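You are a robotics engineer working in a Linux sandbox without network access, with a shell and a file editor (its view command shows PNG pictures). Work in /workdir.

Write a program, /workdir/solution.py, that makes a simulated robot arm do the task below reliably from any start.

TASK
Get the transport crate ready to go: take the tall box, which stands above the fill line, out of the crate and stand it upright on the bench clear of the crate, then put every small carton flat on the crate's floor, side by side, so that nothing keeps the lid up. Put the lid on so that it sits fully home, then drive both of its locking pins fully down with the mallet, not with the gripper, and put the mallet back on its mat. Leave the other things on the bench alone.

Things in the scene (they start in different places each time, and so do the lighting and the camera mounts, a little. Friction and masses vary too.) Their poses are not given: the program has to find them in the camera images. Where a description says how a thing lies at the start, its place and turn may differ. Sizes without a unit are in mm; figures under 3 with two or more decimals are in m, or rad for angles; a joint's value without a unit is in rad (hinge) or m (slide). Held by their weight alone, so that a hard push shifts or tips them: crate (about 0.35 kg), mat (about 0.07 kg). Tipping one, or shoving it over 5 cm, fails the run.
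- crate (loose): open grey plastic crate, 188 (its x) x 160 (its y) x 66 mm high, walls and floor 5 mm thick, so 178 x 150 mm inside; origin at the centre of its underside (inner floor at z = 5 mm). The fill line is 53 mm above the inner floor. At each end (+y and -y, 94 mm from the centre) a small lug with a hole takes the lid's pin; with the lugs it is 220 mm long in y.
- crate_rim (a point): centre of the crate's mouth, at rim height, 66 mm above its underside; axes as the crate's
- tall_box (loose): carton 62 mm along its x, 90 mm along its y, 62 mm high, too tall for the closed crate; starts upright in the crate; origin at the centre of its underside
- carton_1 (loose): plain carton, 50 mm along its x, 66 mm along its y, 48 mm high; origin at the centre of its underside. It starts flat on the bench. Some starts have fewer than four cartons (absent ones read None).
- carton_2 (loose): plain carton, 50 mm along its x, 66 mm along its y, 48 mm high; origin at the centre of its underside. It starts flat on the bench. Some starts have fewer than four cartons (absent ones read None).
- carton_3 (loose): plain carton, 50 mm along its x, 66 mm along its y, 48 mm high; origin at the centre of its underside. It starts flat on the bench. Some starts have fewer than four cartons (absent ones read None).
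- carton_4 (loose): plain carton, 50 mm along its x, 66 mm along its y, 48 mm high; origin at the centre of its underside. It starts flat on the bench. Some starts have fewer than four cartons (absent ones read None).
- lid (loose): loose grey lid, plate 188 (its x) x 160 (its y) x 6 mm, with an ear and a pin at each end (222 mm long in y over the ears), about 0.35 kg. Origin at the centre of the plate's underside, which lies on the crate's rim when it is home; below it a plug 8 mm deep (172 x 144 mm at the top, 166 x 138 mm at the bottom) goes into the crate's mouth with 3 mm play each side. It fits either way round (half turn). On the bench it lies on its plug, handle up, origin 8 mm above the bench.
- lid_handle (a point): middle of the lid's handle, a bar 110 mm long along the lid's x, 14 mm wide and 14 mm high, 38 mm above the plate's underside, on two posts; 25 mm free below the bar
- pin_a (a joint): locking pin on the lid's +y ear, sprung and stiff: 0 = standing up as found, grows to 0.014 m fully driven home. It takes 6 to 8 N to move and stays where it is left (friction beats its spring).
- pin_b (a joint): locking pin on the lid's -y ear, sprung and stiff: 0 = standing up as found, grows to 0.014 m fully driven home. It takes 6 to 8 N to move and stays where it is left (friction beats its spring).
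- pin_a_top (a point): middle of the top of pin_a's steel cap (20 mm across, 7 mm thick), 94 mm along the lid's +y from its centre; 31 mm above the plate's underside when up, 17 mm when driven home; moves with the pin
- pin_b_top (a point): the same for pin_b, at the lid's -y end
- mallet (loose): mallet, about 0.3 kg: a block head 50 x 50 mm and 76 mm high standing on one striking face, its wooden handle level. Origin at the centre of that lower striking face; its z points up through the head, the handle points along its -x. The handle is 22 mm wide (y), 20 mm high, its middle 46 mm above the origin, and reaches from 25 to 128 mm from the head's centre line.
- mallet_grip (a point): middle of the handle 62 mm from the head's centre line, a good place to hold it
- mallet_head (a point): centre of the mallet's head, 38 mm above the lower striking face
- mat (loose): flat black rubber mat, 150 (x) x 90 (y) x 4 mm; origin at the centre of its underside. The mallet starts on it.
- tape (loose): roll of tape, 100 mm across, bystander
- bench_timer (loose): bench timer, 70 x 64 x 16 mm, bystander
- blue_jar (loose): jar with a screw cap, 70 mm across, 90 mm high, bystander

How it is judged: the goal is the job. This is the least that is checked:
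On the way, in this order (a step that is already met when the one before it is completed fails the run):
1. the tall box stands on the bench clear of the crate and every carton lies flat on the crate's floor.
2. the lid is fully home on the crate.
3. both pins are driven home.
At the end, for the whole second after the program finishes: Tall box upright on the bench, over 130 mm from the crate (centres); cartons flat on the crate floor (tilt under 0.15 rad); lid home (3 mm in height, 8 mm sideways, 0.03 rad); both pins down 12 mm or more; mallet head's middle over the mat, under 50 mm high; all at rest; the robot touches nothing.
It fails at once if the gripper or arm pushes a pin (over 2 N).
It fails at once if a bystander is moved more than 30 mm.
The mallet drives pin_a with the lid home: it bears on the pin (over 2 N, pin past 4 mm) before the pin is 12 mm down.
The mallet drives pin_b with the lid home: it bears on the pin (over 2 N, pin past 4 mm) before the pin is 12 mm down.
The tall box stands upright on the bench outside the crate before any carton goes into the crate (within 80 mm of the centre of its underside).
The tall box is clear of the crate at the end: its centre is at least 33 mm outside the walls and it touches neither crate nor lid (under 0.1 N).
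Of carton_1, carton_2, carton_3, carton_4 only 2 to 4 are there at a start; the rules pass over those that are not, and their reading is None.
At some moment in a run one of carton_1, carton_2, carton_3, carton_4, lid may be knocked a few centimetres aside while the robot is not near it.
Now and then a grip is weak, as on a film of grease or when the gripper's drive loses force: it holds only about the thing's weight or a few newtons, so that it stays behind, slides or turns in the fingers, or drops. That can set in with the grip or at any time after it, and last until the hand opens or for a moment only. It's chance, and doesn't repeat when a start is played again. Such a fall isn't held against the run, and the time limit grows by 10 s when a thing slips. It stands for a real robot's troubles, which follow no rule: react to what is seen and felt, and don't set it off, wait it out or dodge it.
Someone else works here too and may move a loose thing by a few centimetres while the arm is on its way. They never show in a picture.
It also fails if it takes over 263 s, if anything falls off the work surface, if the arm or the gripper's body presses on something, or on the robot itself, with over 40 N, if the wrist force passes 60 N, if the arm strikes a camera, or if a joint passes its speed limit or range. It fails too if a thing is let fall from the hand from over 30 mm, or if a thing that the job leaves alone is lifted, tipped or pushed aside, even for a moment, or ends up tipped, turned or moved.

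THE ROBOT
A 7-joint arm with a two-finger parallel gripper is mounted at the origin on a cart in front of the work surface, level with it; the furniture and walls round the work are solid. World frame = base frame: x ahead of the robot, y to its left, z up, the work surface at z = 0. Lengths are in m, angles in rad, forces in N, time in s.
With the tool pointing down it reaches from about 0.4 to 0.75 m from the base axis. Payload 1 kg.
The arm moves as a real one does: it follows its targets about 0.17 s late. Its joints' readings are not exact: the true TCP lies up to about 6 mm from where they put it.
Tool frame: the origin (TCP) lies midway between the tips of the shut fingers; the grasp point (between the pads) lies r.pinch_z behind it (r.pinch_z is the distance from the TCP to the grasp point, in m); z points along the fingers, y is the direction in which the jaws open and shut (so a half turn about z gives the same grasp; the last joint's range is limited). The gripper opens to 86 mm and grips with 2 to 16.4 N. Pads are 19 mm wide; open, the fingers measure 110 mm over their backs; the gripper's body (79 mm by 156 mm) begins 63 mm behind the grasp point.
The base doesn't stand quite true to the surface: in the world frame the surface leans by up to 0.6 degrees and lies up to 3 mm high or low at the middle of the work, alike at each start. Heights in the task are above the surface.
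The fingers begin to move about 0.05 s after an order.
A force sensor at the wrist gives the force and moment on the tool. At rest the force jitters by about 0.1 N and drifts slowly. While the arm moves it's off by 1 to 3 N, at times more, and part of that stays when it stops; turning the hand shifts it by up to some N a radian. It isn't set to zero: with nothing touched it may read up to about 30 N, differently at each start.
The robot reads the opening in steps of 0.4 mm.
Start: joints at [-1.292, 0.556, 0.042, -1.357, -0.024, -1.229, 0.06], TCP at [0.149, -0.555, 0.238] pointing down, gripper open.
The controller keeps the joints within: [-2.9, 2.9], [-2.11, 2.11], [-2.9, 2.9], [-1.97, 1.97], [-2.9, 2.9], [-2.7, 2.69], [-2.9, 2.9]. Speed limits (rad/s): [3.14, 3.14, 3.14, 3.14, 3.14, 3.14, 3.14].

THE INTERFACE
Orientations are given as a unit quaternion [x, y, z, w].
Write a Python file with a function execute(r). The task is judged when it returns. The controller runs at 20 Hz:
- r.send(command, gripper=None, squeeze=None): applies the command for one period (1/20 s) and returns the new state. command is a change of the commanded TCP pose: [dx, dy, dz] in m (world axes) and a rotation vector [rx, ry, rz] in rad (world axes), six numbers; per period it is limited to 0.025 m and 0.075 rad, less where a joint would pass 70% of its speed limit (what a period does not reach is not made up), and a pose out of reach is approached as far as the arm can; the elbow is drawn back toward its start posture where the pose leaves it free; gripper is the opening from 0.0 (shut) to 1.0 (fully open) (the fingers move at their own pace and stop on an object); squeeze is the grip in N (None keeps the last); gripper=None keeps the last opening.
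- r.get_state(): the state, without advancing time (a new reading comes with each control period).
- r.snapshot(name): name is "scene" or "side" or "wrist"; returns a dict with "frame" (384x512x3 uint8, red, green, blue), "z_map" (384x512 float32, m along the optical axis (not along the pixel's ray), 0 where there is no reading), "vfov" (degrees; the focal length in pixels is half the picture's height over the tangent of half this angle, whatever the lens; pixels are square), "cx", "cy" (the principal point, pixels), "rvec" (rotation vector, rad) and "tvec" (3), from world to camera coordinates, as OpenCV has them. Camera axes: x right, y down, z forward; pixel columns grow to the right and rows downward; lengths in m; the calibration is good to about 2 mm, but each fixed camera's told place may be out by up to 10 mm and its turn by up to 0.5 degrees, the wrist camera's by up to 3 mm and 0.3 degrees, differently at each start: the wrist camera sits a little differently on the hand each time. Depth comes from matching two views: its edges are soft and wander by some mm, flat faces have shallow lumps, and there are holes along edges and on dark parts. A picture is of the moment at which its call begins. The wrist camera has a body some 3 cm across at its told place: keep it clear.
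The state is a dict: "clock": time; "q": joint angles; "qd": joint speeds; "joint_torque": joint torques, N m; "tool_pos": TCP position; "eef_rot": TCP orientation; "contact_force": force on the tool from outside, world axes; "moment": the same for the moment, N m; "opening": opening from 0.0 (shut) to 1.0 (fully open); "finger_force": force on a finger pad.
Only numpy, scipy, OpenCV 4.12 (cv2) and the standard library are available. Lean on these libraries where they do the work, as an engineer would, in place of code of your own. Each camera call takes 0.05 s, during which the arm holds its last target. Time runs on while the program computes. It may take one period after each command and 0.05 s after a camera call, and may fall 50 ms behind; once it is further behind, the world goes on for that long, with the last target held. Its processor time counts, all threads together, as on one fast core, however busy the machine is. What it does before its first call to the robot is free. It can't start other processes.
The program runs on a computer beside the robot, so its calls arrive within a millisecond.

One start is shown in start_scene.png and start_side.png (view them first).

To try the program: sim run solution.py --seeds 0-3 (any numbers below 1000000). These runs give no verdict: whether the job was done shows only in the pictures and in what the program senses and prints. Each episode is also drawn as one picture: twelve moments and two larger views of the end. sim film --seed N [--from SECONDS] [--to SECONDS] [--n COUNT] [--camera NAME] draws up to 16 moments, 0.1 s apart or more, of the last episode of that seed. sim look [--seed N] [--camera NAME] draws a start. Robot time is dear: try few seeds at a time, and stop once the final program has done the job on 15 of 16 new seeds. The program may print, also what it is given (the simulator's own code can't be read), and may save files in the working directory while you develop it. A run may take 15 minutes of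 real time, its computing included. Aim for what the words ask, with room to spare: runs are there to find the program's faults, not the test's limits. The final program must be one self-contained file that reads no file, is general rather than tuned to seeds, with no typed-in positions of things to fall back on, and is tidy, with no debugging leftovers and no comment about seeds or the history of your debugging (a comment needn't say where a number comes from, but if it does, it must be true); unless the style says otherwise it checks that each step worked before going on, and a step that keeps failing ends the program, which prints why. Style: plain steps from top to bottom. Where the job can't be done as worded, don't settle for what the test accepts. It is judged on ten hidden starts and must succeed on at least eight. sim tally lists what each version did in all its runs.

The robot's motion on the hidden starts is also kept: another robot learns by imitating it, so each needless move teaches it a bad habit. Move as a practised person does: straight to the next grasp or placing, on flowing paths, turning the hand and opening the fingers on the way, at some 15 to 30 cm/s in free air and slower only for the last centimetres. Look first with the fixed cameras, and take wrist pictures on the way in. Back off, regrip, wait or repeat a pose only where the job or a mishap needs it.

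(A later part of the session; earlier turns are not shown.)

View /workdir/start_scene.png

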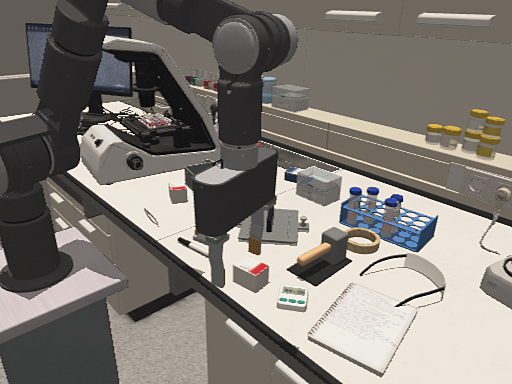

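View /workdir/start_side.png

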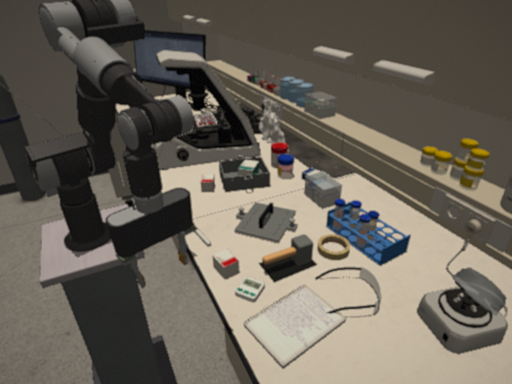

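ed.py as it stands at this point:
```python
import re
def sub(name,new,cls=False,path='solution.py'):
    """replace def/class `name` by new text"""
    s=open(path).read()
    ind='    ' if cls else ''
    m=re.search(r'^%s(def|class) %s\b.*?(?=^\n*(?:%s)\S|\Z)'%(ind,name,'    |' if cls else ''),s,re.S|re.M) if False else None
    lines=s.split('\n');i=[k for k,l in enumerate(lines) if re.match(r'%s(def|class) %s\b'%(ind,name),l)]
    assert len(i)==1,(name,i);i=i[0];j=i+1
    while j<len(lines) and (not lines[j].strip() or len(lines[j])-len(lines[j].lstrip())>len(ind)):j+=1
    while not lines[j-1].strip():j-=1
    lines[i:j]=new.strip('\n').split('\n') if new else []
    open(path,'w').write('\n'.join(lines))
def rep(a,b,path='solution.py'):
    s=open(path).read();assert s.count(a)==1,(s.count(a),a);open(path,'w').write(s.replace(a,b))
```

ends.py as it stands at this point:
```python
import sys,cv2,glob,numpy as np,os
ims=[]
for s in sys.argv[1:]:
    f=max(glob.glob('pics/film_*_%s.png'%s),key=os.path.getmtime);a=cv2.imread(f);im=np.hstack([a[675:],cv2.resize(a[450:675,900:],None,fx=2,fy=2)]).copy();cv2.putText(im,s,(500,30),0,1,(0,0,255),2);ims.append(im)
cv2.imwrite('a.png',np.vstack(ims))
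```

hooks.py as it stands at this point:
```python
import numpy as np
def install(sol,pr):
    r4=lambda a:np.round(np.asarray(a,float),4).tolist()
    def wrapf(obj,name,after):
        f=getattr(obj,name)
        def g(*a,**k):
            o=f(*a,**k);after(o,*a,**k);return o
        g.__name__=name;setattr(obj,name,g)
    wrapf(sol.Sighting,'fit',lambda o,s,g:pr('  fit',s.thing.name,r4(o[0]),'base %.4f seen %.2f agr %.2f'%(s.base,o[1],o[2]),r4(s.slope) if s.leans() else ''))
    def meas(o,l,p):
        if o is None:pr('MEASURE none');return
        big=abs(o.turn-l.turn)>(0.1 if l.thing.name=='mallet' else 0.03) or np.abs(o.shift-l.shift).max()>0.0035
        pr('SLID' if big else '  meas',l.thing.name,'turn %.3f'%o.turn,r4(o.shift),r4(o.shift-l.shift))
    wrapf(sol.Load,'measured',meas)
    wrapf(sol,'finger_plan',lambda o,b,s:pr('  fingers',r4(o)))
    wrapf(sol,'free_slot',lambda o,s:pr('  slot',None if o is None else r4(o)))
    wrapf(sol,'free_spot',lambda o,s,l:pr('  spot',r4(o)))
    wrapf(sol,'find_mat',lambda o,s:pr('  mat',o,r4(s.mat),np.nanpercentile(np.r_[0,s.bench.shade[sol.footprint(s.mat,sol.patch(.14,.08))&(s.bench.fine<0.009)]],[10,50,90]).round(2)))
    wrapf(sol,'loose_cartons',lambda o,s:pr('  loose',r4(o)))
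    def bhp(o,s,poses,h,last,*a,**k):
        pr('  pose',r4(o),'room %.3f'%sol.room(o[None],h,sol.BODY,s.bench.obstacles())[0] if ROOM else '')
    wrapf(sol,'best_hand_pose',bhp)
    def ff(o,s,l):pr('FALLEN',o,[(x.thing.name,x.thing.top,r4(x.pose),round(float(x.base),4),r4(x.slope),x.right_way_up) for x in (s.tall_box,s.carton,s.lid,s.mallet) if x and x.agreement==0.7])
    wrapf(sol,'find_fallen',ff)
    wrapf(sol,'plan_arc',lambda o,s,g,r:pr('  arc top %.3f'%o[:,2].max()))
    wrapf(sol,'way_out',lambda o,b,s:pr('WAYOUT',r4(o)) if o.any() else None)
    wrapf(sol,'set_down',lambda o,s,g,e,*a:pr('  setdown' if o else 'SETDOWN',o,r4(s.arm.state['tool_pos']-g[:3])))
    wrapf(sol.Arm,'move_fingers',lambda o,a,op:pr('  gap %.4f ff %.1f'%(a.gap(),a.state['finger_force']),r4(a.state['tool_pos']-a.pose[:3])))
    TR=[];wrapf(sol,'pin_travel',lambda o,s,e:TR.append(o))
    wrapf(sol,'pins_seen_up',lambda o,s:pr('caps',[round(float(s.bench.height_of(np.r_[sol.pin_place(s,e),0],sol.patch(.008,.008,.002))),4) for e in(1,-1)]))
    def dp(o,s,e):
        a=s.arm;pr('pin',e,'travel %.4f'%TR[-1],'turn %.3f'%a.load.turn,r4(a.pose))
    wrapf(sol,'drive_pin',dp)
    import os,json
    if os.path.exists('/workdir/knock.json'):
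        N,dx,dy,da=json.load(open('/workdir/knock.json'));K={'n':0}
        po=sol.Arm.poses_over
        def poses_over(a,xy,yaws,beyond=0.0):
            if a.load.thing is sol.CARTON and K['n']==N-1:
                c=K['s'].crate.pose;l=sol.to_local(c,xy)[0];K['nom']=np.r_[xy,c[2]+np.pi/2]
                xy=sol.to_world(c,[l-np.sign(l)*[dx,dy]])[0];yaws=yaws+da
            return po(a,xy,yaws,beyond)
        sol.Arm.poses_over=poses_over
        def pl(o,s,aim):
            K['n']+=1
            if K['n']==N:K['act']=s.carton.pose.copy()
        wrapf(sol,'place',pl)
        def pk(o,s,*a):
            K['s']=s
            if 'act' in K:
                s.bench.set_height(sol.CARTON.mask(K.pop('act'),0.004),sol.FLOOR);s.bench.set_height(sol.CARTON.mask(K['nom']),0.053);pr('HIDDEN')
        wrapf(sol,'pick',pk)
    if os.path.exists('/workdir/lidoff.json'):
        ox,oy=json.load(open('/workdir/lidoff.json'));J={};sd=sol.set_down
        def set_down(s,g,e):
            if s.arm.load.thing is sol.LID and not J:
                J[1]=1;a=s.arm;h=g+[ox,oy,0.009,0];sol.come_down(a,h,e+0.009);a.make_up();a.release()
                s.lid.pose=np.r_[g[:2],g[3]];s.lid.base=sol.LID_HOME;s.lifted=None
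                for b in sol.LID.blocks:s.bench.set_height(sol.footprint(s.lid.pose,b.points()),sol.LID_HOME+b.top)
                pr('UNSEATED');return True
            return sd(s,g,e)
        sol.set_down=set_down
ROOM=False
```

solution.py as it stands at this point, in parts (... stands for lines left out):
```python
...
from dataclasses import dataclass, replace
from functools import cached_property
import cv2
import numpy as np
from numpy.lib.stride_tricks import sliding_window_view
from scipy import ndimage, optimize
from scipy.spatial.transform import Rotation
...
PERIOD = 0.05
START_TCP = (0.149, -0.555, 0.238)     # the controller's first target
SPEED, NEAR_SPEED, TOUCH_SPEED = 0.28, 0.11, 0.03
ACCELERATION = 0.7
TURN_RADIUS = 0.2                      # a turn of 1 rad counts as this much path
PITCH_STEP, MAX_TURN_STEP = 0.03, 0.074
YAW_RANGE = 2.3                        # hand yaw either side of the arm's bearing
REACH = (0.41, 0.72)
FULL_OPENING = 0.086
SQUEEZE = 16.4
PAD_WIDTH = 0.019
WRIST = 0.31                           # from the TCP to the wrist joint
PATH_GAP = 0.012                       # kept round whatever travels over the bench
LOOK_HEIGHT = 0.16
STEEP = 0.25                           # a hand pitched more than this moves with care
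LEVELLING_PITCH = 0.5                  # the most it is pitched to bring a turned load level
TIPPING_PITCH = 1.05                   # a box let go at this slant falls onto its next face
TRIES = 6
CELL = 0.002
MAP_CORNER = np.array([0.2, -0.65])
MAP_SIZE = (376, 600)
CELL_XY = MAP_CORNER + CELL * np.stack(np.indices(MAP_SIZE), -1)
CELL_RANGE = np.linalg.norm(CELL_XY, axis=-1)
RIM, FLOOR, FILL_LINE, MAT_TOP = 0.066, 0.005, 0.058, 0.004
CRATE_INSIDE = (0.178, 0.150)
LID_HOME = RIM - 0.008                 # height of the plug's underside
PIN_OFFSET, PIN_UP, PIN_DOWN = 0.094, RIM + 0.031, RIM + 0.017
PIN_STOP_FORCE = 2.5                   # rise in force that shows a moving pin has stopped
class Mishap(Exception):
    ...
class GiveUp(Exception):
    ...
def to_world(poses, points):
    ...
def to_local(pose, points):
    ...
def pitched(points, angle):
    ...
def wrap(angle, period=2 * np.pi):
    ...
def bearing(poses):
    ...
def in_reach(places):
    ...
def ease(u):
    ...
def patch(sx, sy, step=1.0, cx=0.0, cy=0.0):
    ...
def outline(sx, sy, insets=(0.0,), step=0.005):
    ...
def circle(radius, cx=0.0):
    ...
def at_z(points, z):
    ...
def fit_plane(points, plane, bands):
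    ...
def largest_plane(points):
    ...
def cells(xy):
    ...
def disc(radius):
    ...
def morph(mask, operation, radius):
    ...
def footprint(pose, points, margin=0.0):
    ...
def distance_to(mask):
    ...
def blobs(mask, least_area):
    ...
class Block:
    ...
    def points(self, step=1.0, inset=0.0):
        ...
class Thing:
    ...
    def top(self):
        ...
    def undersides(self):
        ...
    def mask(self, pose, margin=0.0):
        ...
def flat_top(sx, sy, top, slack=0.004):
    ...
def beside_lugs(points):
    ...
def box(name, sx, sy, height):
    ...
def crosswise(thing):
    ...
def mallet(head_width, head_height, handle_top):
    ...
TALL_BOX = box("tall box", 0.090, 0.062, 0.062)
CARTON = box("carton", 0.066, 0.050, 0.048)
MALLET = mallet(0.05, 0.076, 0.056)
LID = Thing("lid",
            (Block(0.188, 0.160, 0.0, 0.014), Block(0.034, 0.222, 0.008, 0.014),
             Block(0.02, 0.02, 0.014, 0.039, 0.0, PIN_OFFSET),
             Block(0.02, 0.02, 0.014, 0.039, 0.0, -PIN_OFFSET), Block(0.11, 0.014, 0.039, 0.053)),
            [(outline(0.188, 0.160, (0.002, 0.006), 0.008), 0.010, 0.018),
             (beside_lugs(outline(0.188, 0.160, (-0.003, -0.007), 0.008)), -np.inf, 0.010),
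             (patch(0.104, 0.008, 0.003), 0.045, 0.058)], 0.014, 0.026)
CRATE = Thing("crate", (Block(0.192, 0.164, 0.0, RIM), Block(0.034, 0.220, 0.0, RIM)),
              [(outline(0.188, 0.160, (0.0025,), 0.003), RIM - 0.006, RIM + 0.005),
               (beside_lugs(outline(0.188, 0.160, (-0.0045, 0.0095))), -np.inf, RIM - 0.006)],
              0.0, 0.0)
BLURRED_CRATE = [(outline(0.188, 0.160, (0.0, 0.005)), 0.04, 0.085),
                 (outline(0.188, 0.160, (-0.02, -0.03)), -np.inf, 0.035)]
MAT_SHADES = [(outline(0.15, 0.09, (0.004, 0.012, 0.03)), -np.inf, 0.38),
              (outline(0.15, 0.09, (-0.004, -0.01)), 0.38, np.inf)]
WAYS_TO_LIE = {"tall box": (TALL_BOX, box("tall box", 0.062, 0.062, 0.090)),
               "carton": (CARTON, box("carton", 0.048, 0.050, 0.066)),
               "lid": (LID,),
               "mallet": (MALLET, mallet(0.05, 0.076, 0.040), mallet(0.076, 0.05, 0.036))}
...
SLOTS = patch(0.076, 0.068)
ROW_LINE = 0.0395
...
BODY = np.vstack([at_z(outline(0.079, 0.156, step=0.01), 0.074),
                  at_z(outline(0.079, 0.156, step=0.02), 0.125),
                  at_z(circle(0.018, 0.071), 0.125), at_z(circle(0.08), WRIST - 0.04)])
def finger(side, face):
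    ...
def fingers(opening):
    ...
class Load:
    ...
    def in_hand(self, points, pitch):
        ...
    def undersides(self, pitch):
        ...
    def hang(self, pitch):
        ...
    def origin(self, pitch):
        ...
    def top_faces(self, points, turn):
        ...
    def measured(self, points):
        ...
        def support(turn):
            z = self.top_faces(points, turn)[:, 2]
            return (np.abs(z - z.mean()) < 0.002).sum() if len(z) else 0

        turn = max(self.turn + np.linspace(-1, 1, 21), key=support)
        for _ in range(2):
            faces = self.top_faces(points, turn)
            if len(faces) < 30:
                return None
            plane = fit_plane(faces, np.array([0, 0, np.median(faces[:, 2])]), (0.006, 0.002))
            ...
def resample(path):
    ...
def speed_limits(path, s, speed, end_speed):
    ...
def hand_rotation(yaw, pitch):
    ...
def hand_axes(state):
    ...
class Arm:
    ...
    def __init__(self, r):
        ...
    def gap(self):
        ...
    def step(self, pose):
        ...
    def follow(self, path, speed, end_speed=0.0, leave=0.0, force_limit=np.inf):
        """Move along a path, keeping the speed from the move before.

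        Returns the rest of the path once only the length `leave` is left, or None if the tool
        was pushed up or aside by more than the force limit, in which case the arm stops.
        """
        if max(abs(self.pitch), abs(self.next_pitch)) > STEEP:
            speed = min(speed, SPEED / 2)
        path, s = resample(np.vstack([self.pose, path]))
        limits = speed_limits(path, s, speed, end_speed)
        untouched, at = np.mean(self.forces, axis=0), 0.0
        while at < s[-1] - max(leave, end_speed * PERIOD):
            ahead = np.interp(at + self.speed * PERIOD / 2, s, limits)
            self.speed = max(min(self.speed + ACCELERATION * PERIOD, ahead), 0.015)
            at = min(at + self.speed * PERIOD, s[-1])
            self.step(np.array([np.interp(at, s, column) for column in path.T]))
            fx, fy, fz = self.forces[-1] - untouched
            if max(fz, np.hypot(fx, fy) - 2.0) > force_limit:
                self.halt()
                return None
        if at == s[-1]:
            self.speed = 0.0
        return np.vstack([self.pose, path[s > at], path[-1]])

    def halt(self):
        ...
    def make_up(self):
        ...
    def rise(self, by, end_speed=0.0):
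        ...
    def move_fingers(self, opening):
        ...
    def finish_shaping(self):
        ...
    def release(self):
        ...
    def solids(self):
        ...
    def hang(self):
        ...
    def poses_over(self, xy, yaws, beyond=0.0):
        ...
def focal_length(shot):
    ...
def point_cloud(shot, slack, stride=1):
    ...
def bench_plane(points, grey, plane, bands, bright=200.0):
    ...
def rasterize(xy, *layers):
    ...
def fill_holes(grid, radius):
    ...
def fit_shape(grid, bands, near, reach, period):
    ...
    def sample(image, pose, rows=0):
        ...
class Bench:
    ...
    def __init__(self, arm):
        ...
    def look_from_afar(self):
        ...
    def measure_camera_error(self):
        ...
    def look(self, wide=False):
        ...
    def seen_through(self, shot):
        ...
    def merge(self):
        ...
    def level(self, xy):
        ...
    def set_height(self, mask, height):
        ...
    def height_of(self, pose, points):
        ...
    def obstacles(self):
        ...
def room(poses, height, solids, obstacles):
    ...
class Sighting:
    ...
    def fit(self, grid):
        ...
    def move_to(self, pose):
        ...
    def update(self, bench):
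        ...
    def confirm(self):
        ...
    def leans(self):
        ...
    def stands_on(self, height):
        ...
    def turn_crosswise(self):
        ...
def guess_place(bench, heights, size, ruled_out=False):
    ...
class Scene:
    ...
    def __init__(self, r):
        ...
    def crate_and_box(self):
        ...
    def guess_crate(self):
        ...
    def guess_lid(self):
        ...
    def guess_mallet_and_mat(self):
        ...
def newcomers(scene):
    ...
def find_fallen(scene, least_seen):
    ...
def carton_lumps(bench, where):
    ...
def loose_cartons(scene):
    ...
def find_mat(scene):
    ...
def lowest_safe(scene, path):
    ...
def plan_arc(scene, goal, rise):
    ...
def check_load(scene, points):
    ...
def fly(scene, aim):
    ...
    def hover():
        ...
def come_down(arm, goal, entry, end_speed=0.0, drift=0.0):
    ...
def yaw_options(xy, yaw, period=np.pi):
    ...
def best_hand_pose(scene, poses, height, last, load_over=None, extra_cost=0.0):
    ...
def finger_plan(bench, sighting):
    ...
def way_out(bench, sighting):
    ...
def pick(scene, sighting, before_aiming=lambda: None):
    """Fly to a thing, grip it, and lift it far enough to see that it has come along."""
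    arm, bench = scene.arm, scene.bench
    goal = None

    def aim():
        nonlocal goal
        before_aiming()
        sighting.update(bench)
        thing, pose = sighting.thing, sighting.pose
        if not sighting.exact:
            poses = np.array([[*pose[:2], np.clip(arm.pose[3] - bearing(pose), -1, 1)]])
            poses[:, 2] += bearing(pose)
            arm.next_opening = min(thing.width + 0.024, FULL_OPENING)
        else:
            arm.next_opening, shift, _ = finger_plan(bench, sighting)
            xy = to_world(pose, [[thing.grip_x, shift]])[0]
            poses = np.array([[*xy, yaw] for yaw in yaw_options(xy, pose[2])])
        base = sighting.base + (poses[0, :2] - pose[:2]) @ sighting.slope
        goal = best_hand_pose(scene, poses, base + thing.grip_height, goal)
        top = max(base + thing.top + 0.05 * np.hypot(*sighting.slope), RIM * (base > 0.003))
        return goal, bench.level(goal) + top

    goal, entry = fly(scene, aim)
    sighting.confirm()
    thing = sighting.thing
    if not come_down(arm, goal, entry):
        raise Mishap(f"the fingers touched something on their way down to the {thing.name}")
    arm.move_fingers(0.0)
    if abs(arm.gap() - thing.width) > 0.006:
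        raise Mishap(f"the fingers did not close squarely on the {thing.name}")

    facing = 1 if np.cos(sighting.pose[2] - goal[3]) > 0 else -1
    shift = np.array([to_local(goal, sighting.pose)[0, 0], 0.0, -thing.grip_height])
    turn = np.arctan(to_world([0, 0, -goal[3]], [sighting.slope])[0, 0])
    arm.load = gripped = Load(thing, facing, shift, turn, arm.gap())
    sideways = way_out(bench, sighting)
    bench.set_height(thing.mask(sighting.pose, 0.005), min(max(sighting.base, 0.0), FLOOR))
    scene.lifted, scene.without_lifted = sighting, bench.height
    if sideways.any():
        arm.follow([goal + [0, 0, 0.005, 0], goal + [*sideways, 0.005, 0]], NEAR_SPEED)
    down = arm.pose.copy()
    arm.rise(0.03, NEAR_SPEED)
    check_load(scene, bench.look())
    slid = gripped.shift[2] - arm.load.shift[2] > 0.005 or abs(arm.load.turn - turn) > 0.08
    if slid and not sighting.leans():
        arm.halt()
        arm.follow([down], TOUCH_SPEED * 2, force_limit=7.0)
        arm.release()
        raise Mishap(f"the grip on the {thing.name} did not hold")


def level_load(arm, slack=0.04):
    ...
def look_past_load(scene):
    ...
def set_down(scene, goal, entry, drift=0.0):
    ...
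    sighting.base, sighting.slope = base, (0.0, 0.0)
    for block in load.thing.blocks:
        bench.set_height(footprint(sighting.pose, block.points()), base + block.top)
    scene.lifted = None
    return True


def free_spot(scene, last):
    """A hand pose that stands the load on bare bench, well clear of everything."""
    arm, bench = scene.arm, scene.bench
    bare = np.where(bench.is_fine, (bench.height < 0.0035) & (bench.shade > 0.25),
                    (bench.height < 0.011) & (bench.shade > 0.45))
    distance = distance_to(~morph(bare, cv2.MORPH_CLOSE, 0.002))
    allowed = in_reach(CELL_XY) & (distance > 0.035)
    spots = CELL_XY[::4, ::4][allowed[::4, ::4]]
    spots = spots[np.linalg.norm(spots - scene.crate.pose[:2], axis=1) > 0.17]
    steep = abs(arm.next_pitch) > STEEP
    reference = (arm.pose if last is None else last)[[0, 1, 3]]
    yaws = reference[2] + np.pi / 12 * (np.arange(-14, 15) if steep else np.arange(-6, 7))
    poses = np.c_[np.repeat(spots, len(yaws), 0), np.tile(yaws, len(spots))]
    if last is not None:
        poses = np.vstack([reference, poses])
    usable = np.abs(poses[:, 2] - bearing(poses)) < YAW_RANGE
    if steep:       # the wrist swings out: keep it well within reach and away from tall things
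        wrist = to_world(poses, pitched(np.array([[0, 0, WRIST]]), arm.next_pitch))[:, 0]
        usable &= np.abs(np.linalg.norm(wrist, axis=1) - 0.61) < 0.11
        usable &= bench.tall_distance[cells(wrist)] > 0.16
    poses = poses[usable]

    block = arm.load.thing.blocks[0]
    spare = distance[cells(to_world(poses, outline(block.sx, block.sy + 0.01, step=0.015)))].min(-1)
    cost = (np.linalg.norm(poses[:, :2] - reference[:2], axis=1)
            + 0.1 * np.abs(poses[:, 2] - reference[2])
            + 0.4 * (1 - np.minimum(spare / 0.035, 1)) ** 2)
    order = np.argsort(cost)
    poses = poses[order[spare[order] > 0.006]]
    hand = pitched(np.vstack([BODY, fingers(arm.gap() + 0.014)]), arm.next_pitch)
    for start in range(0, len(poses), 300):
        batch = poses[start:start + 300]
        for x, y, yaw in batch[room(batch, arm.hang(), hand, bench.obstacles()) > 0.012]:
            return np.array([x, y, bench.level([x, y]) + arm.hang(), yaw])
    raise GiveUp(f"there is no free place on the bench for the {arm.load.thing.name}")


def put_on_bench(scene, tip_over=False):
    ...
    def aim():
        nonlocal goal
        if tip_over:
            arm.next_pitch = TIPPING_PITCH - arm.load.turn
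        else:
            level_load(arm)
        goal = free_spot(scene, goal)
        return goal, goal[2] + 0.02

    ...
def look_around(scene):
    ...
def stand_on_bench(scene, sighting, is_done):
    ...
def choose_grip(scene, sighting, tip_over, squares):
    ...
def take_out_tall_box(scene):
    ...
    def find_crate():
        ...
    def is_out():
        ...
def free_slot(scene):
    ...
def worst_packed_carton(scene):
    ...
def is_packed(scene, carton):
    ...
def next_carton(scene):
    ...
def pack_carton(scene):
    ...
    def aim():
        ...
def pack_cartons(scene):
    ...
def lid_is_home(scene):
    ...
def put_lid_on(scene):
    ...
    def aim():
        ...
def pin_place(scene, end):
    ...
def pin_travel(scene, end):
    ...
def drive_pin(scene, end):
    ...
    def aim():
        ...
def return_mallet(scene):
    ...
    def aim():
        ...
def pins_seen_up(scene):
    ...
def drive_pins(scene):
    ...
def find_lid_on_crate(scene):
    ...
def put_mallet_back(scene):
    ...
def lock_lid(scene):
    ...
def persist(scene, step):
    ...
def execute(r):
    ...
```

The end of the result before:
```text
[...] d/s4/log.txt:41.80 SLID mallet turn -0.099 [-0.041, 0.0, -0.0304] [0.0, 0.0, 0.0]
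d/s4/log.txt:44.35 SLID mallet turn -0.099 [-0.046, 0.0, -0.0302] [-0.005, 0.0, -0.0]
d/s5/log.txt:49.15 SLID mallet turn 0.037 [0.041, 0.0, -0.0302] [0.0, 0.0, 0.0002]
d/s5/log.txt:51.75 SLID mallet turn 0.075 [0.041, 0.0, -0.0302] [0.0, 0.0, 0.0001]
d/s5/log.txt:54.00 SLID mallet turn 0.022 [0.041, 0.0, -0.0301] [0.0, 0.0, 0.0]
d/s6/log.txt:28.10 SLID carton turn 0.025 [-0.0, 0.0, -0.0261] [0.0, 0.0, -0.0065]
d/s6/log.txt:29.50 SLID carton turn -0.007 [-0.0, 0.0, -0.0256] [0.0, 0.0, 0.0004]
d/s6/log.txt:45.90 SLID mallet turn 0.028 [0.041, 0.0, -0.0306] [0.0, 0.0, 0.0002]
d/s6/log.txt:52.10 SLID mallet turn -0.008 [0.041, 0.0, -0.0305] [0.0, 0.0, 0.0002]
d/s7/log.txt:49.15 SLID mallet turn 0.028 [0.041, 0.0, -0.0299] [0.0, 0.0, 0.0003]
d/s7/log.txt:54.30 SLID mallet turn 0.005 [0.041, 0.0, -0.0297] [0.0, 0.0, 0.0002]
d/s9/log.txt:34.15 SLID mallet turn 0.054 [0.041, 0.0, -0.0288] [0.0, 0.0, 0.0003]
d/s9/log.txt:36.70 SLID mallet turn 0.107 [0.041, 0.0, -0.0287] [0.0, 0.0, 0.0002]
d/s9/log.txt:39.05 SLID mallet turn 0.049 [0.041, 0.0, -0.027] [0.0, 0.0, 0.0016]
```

```bash
cd /workdir && cat > fs2.py <<'E'
import sys,numpy as np,cv2,lg,glob
import solution as S,gs
# feasibility of a spot for the tall box from recorded looks up to the first lift
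class R:
    def __init__(s,log):s.st=log[0][2];s.sn={}
    def get_state(s):return s.st
    def snapshot(s,n):return s.sn[n]
import re
for d in sorted(glob.glob('d/s[0-9]*/')):
    k=d[3:-1];log=lg.load(k);r=R(log)
    for a,x,v in log:
        if a=='snap' and x not in r.sn:r.sn[x]=v
    sc=S.Scene(r);b=sc.bench
    for a,x,v in log:
        if a!='snap':
            r.st=v
            if v['finger_force']>10:break
        elif x=='wrist' and r.st['clock']>0.5:r.sn[x]=v;b.look(wide=True)
    sc.crate.update(b);sc.tall_box.pose=sc.crate.pose;sc.tall_box.update(b);a=sc.arm;a.state=r.st
    a.pose=np.r_[r.st['tool_pos'],sc.tall_box.pose[2]];a.load=S.Load(S.TALL_BOX,1,np.array([0,0,-0.032]),0,0.062)
    out=[]
    try:
        for n in range(8):
            p=S.free_spot(sc,None);out.append(p[:2].round(2).tolist());b.set_height(S.footprint(p,S.circle(0.03)),0.02)
    except S.GiveUp:pass
    print(k,len(out),out)
E
python3 fs2.py
```

```text
10 8 [[0.66, -0.01], [0.57, -0.08], [0.68, -0.1], [0.46, -0.1], [0.57, -0.0], [0.39, -0.12], [0.47, -0.29], [0.42, -0.47]]
100 8 [[0.7, -0.0], [0.53, -0.03], [0.36, 0.2], [0.71, 0.09], [0.42, -0.13], [0.62, -0.01], [0.45, -0.23], [0.48, -0.31]]
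11 8 [[0.66, -0.03], [0.42, 0.06], [0.57, -0.03], [0.4, -0.1], [0.7, -0.11], [0.41, -0.26], [0.54, -0.47], [0.6, -0.36]]
12 3 [[0.45, -0.31], [0.42, -0.19], [0.35, -0.3]]
13 2 [[0.42, -0.05], [0.39, -0.15]]
14 3 [[0.36, -0.31], [0.47, -0.06], [0.44, -0.48]]
15 8 [[0.7, 0.08], [0.58, -0.07], [0.7, -0.03], [0.42, -0.03], [0.7, 0.17], [0.67, -0.11], [0.37, 0.21], [0.42, -0.21]]
200 8 [[0.65, 0.01], [0.42, 0.02], [0.57, -0.07], [0.42, -0.07], [0.71, 0.07], [0.39, 0.13], [0.35, -0.31], [0.71, -0.03]]
3 5 [[0.52, -0.04], [0.71, 0.03], [0.34, -0.39], [0.61, -0.03], [0.44, -0.02]]
301 2 [[0.44, -0.17], [0.49, -0.33]]
4 7 [[0.37, 0.21], [0.6, -0.0], [0.68, -0.03], [0.51, -0.05], [0.41, -0.25], [0.68, 0.06], [0.33, -0.34]]
5 5 [[0.71, -0.1], [0.41, -0.13], [0.69, 0.02], [0.55, -0.06], [0.57, 0.02]]
6 6 [[0.7, -0.07], [0.43, 0.01], [0.52, -0.07], [0.46, 0.24], [0.35, -0.39], [0.41, -0.21]]
7 6 [[0.62, -0.33], [0.4, -0.1], [0.43, 0.01], [0.4, -0.39], [0.39, -0.19], [0.33, 0.25]]
8 6 [[0.69, 0.01], [0.42, 0.03], [0.62, -0.01], [0.57, -0.44], [0.43, -0.48], [0.6, -0.36]]
9 6 [[0.42, -0.23], [0.51, -0.47], [0.41, -0.07], [0.7, 0.1], [0.42, 0.07], [0.36, 0.24]]
```

```bash
cd /workdir && python3 - <<'E'
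from ed import rep
rep('''    slid = gripped.shift[2] - arm.load.shift[2] > 0.005 or abs(arm.load.turn - turn) > 0.08
    if slid and not sighting.leans():
''','''    slid = gripped.shift[2] - arm.load.shift[2] > 0.005 or abs(arm.load.turn - turn) > 0.08
    if (slid and not sighting.leans()) or arm.state["finger_force"] < SQUEEZE / 2:
''')
E
cp solution.py v2.py
for e in 's/XXXX/X/' 's/axis=1) > 0.17\]/axis=1) > 0.145]/' 's/bench.height < 0.011/bench.height < 0.018/' 's/^REACH = .*/REACH = (0.39, 0.74)/' 's/bench.obstacles()) > 0.012/bench.obstacles()) > 0.007/'; do sed "$e" v2.py > sx.py; echo "$e"; sed 's/import solution as S,gs/import sx as S/' fs2.py > fs3.py; python3 fs3.py | awk '{printf "%s:%s ",$1,$2}'; echo; done
```

```text
s/XXXX/X/
10:8 100:8 11:8 12:3 13:2 14:3 15:8 200:8 3:5 301:2 4:7 5:5 6:6 7:6 8:6 9:6 
s/axis=1) > 0.17\]/axis=1) > 0.145]/
10:8 100:8 11:8 12:4 13:2 14:3 15:8 200:8 3:5 301:2 4:7 5:5 6:6 7:6 8:6 9:6 
s/bench.height < 0.011/bench.height < 0.018/
10:8 100:8 11:8 12:4 13:5 14:4 15:8 200:8 3:6 301:4 4:8 5:6 6:7 7:6 8:6 9:7 
s/^REACH = .*/REACH = (0.39, 0.74)/
10:8 100:8 11:8 12:3 13:3 14:4 15:8 200:8 3:7 301:3 4:8 5:5 6:7 7:6 8:6 9:8 
s/bench.obstacles()) > 0.012/bench.obstacles()) > 0.007/
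10:8 100:8 11:8 12:3 13:2 14:3 15:8 200:8 3:5 301:2 4:7 5:5 6:6 7:6 8:6 9:6
```

```bash
cd /workdir && cat > fs4.py <<'E'
import numpy as np,cv2,lg
import solution as S
class R:
    def __init__(s,log):s.st=log[0][2];s.sn={}
    def get_state(s):return s.st
    def snapshot(s,n):return s.sn[n]
ims=[]
for k in (100,200,8,15,4,6,13,7):
    log=lg.load(k);r=R(log)
    for a,x,v in log:
        if a=='snap' and x not in r.sn:r.sn[x]=v
    sc=S.Scene(r);b=sc.bench
    for a,x,v in log:
        if a!='snap':
            r.st=v
            if v['finger_force']>10:break
        elif x=='wrist' and r.st['clock']>0.5:r.sn[x]=v;b.look(wide=True)
    bare = np.where(b.is_fine, (b.height < 0.0035) & (b.shade > 0.25),(b.height < 0.011) & (b.shade > 0.45))
    bare=S.morph(bare,cv2.MORPH_CLOSE,0.002)
    h=cv2.applyColorMap(np.clip(np.nan_to_num(b.height)/0.008*255,0,255).astype(np.uint8),cv2.COLORMAP_TURBO)
    sh=np.dstack([np.clip(np.nan_to_num(b.shade)*200,0,255)]*3).astype(np.uint8)
    im2=np.dstack([bare*200,b.is_fine*120,S.in_reach(S.CELL_XY)*100]).astype(np.uint8)
    ims.append(cv2.resize(np.hstack([m[35:135,180:450][::-1,::-1] for m in (h,sh,im2)]),None,fx=2,fy=2,interpolation=0))
cv2.imwrite('a.png',np.vstack(ims))
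E
python3 fs4.py
```

View /workdir/a.png

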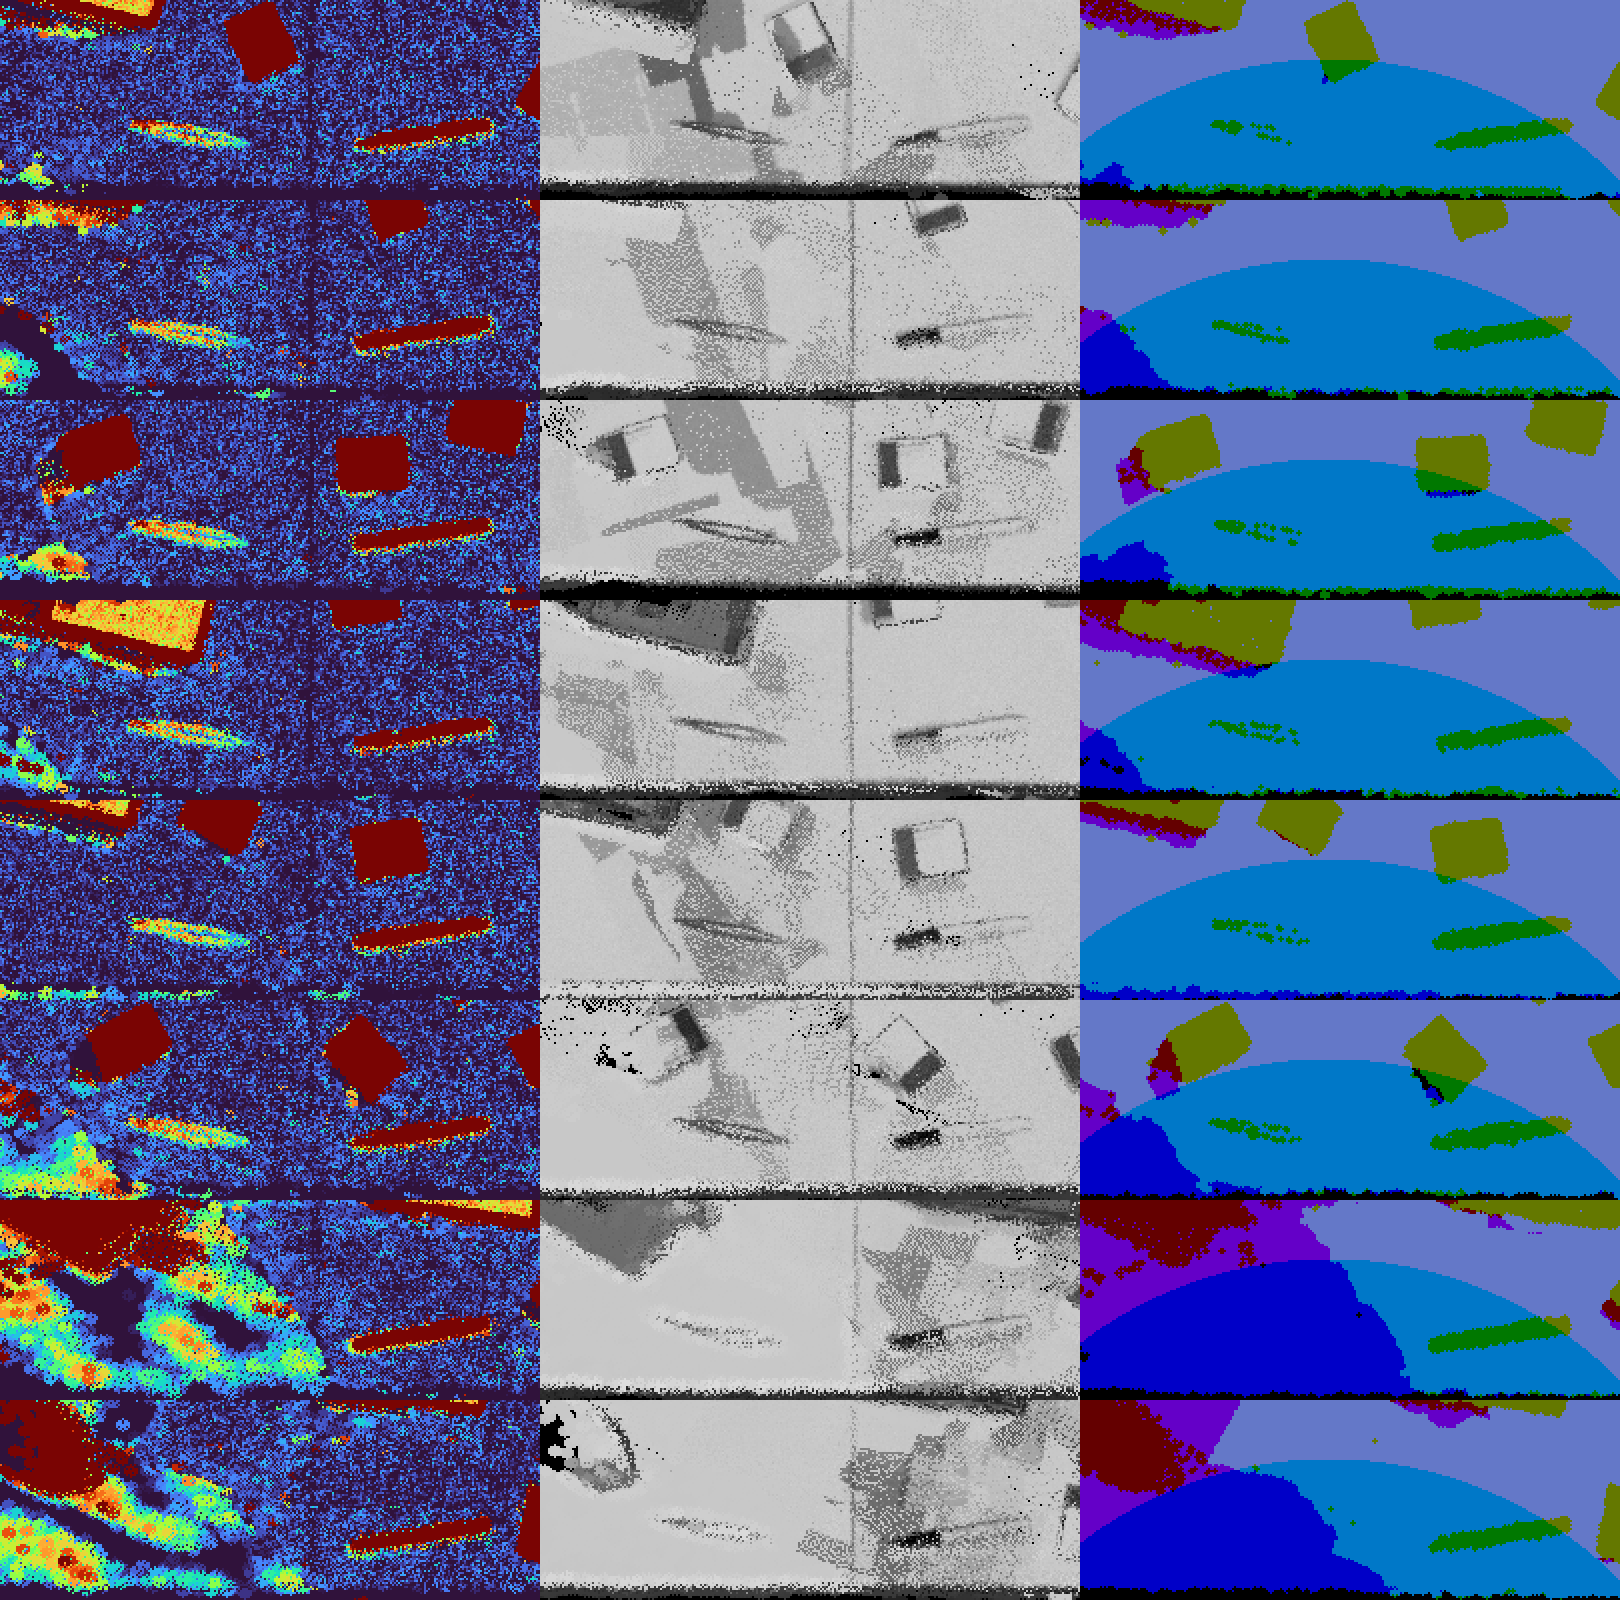

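```bash
cd /workdir && python3 - <<'E'
from ed import rep
rep('''def free_spot(scene, last):
    """A hand pose that stands the load on bare bench, well clear of everything."""
    arm, bench = scene.arm, scene.bench
''','''def free_spot(scene, last, lumps):
    """A hand pose that stands the load on bare bench, clear of everything; None if there is none.

    `lumps` is how high the rough map may read where the bench is taken to be bare.
    """
    arm, bench = scene.arm, scene.bench
''')
rep("(bench.height < 0.011) &","(bench.height < lumps) &")
rep('''    raise GiveUp(f"there is no free place on the bench for the {arm.load.thing.name}")
''','''    return None
''')
rep('''        goal = free_spot(scene, goal)
        return goal, goal[2] + 0.02
''','''        for lumps in (0.011, 0.018):
            if (spot := free_spot(scene, goal, lumps)) is not None:
                goal = spot
                return goal, goal[2] + 0.02
        raise GiveUp(f"there is no free place on the bench for the {arm.load.thing.name}")
''')
h=open('hooks.py').read().replace("lambda o,s,l:pr('  spot',r4(o))","lambda o,s,l,x:pr('  spot',o if o is None else r4(o),x)");open('hooks.py','w').write(h)
E
awk 'length>100' solution.py; md5sum solution.py; sim run solution.py --seeds 400-403 | sed 's/(forces smoothed.*limit)//'; python3 ends.py 400 401 402 403
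```

View /workdir/a.png

```text
cc977eebced43c9b6a06803bdef79d80  solution.py
seed 400: ran (43.91 s, 0.11 s of it while the program computed)
  peaks : {'wrist_N': 10.86, 'joint_speed': 0.44}
  printed:
    Done: tall box out, cartons in, lid home, pins driven, mallet on its mat.
seed 401: ran (46.5 s, 0.05 s of it while the program computed)
  peaks : {'wrist_N': 10.97, 'joint_speed': 0.37}; upsets: ['carton_1 was moved 19 mm at 2.9 s']
  printed:
    Done: tall box out, cartons in, lid home, pins driven, mallet on its mat.
seed 402: ran (41.6 s, 0.05 s of it while the program computed)
  peaks : {'wrist_N': 13.68, 'joint_speed': 0.38}; upsets: ['carton_2 was moved 20 mm at 2.6 s']
  printed:
    Done: tall box out, cartons in, lid home, pins driven, mallet on its mat.
seed 403: ran (49.05 s)
  peaks : {'wrist_N': 13.55, 'joint_speed': 0.4}; upsets: ['carton_1 knocked at 7.3 s', 'carton_1 was moved 28 mm at 15.2 s']
  printed:
    Done: tall box out, cartons in, lid home, pins driven, mallet on its mat.
seed 400 drawn, picture: /workdir/pics/film_72_400.png
seed 401 drawn, picture: /workdir/pics/film_72_401.png
seed 402 drawn, picture: /workdir/pics/film_72_402.png
seed 403 drawn, picture: /workdir/pics/film_72_403.png
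4 run
```

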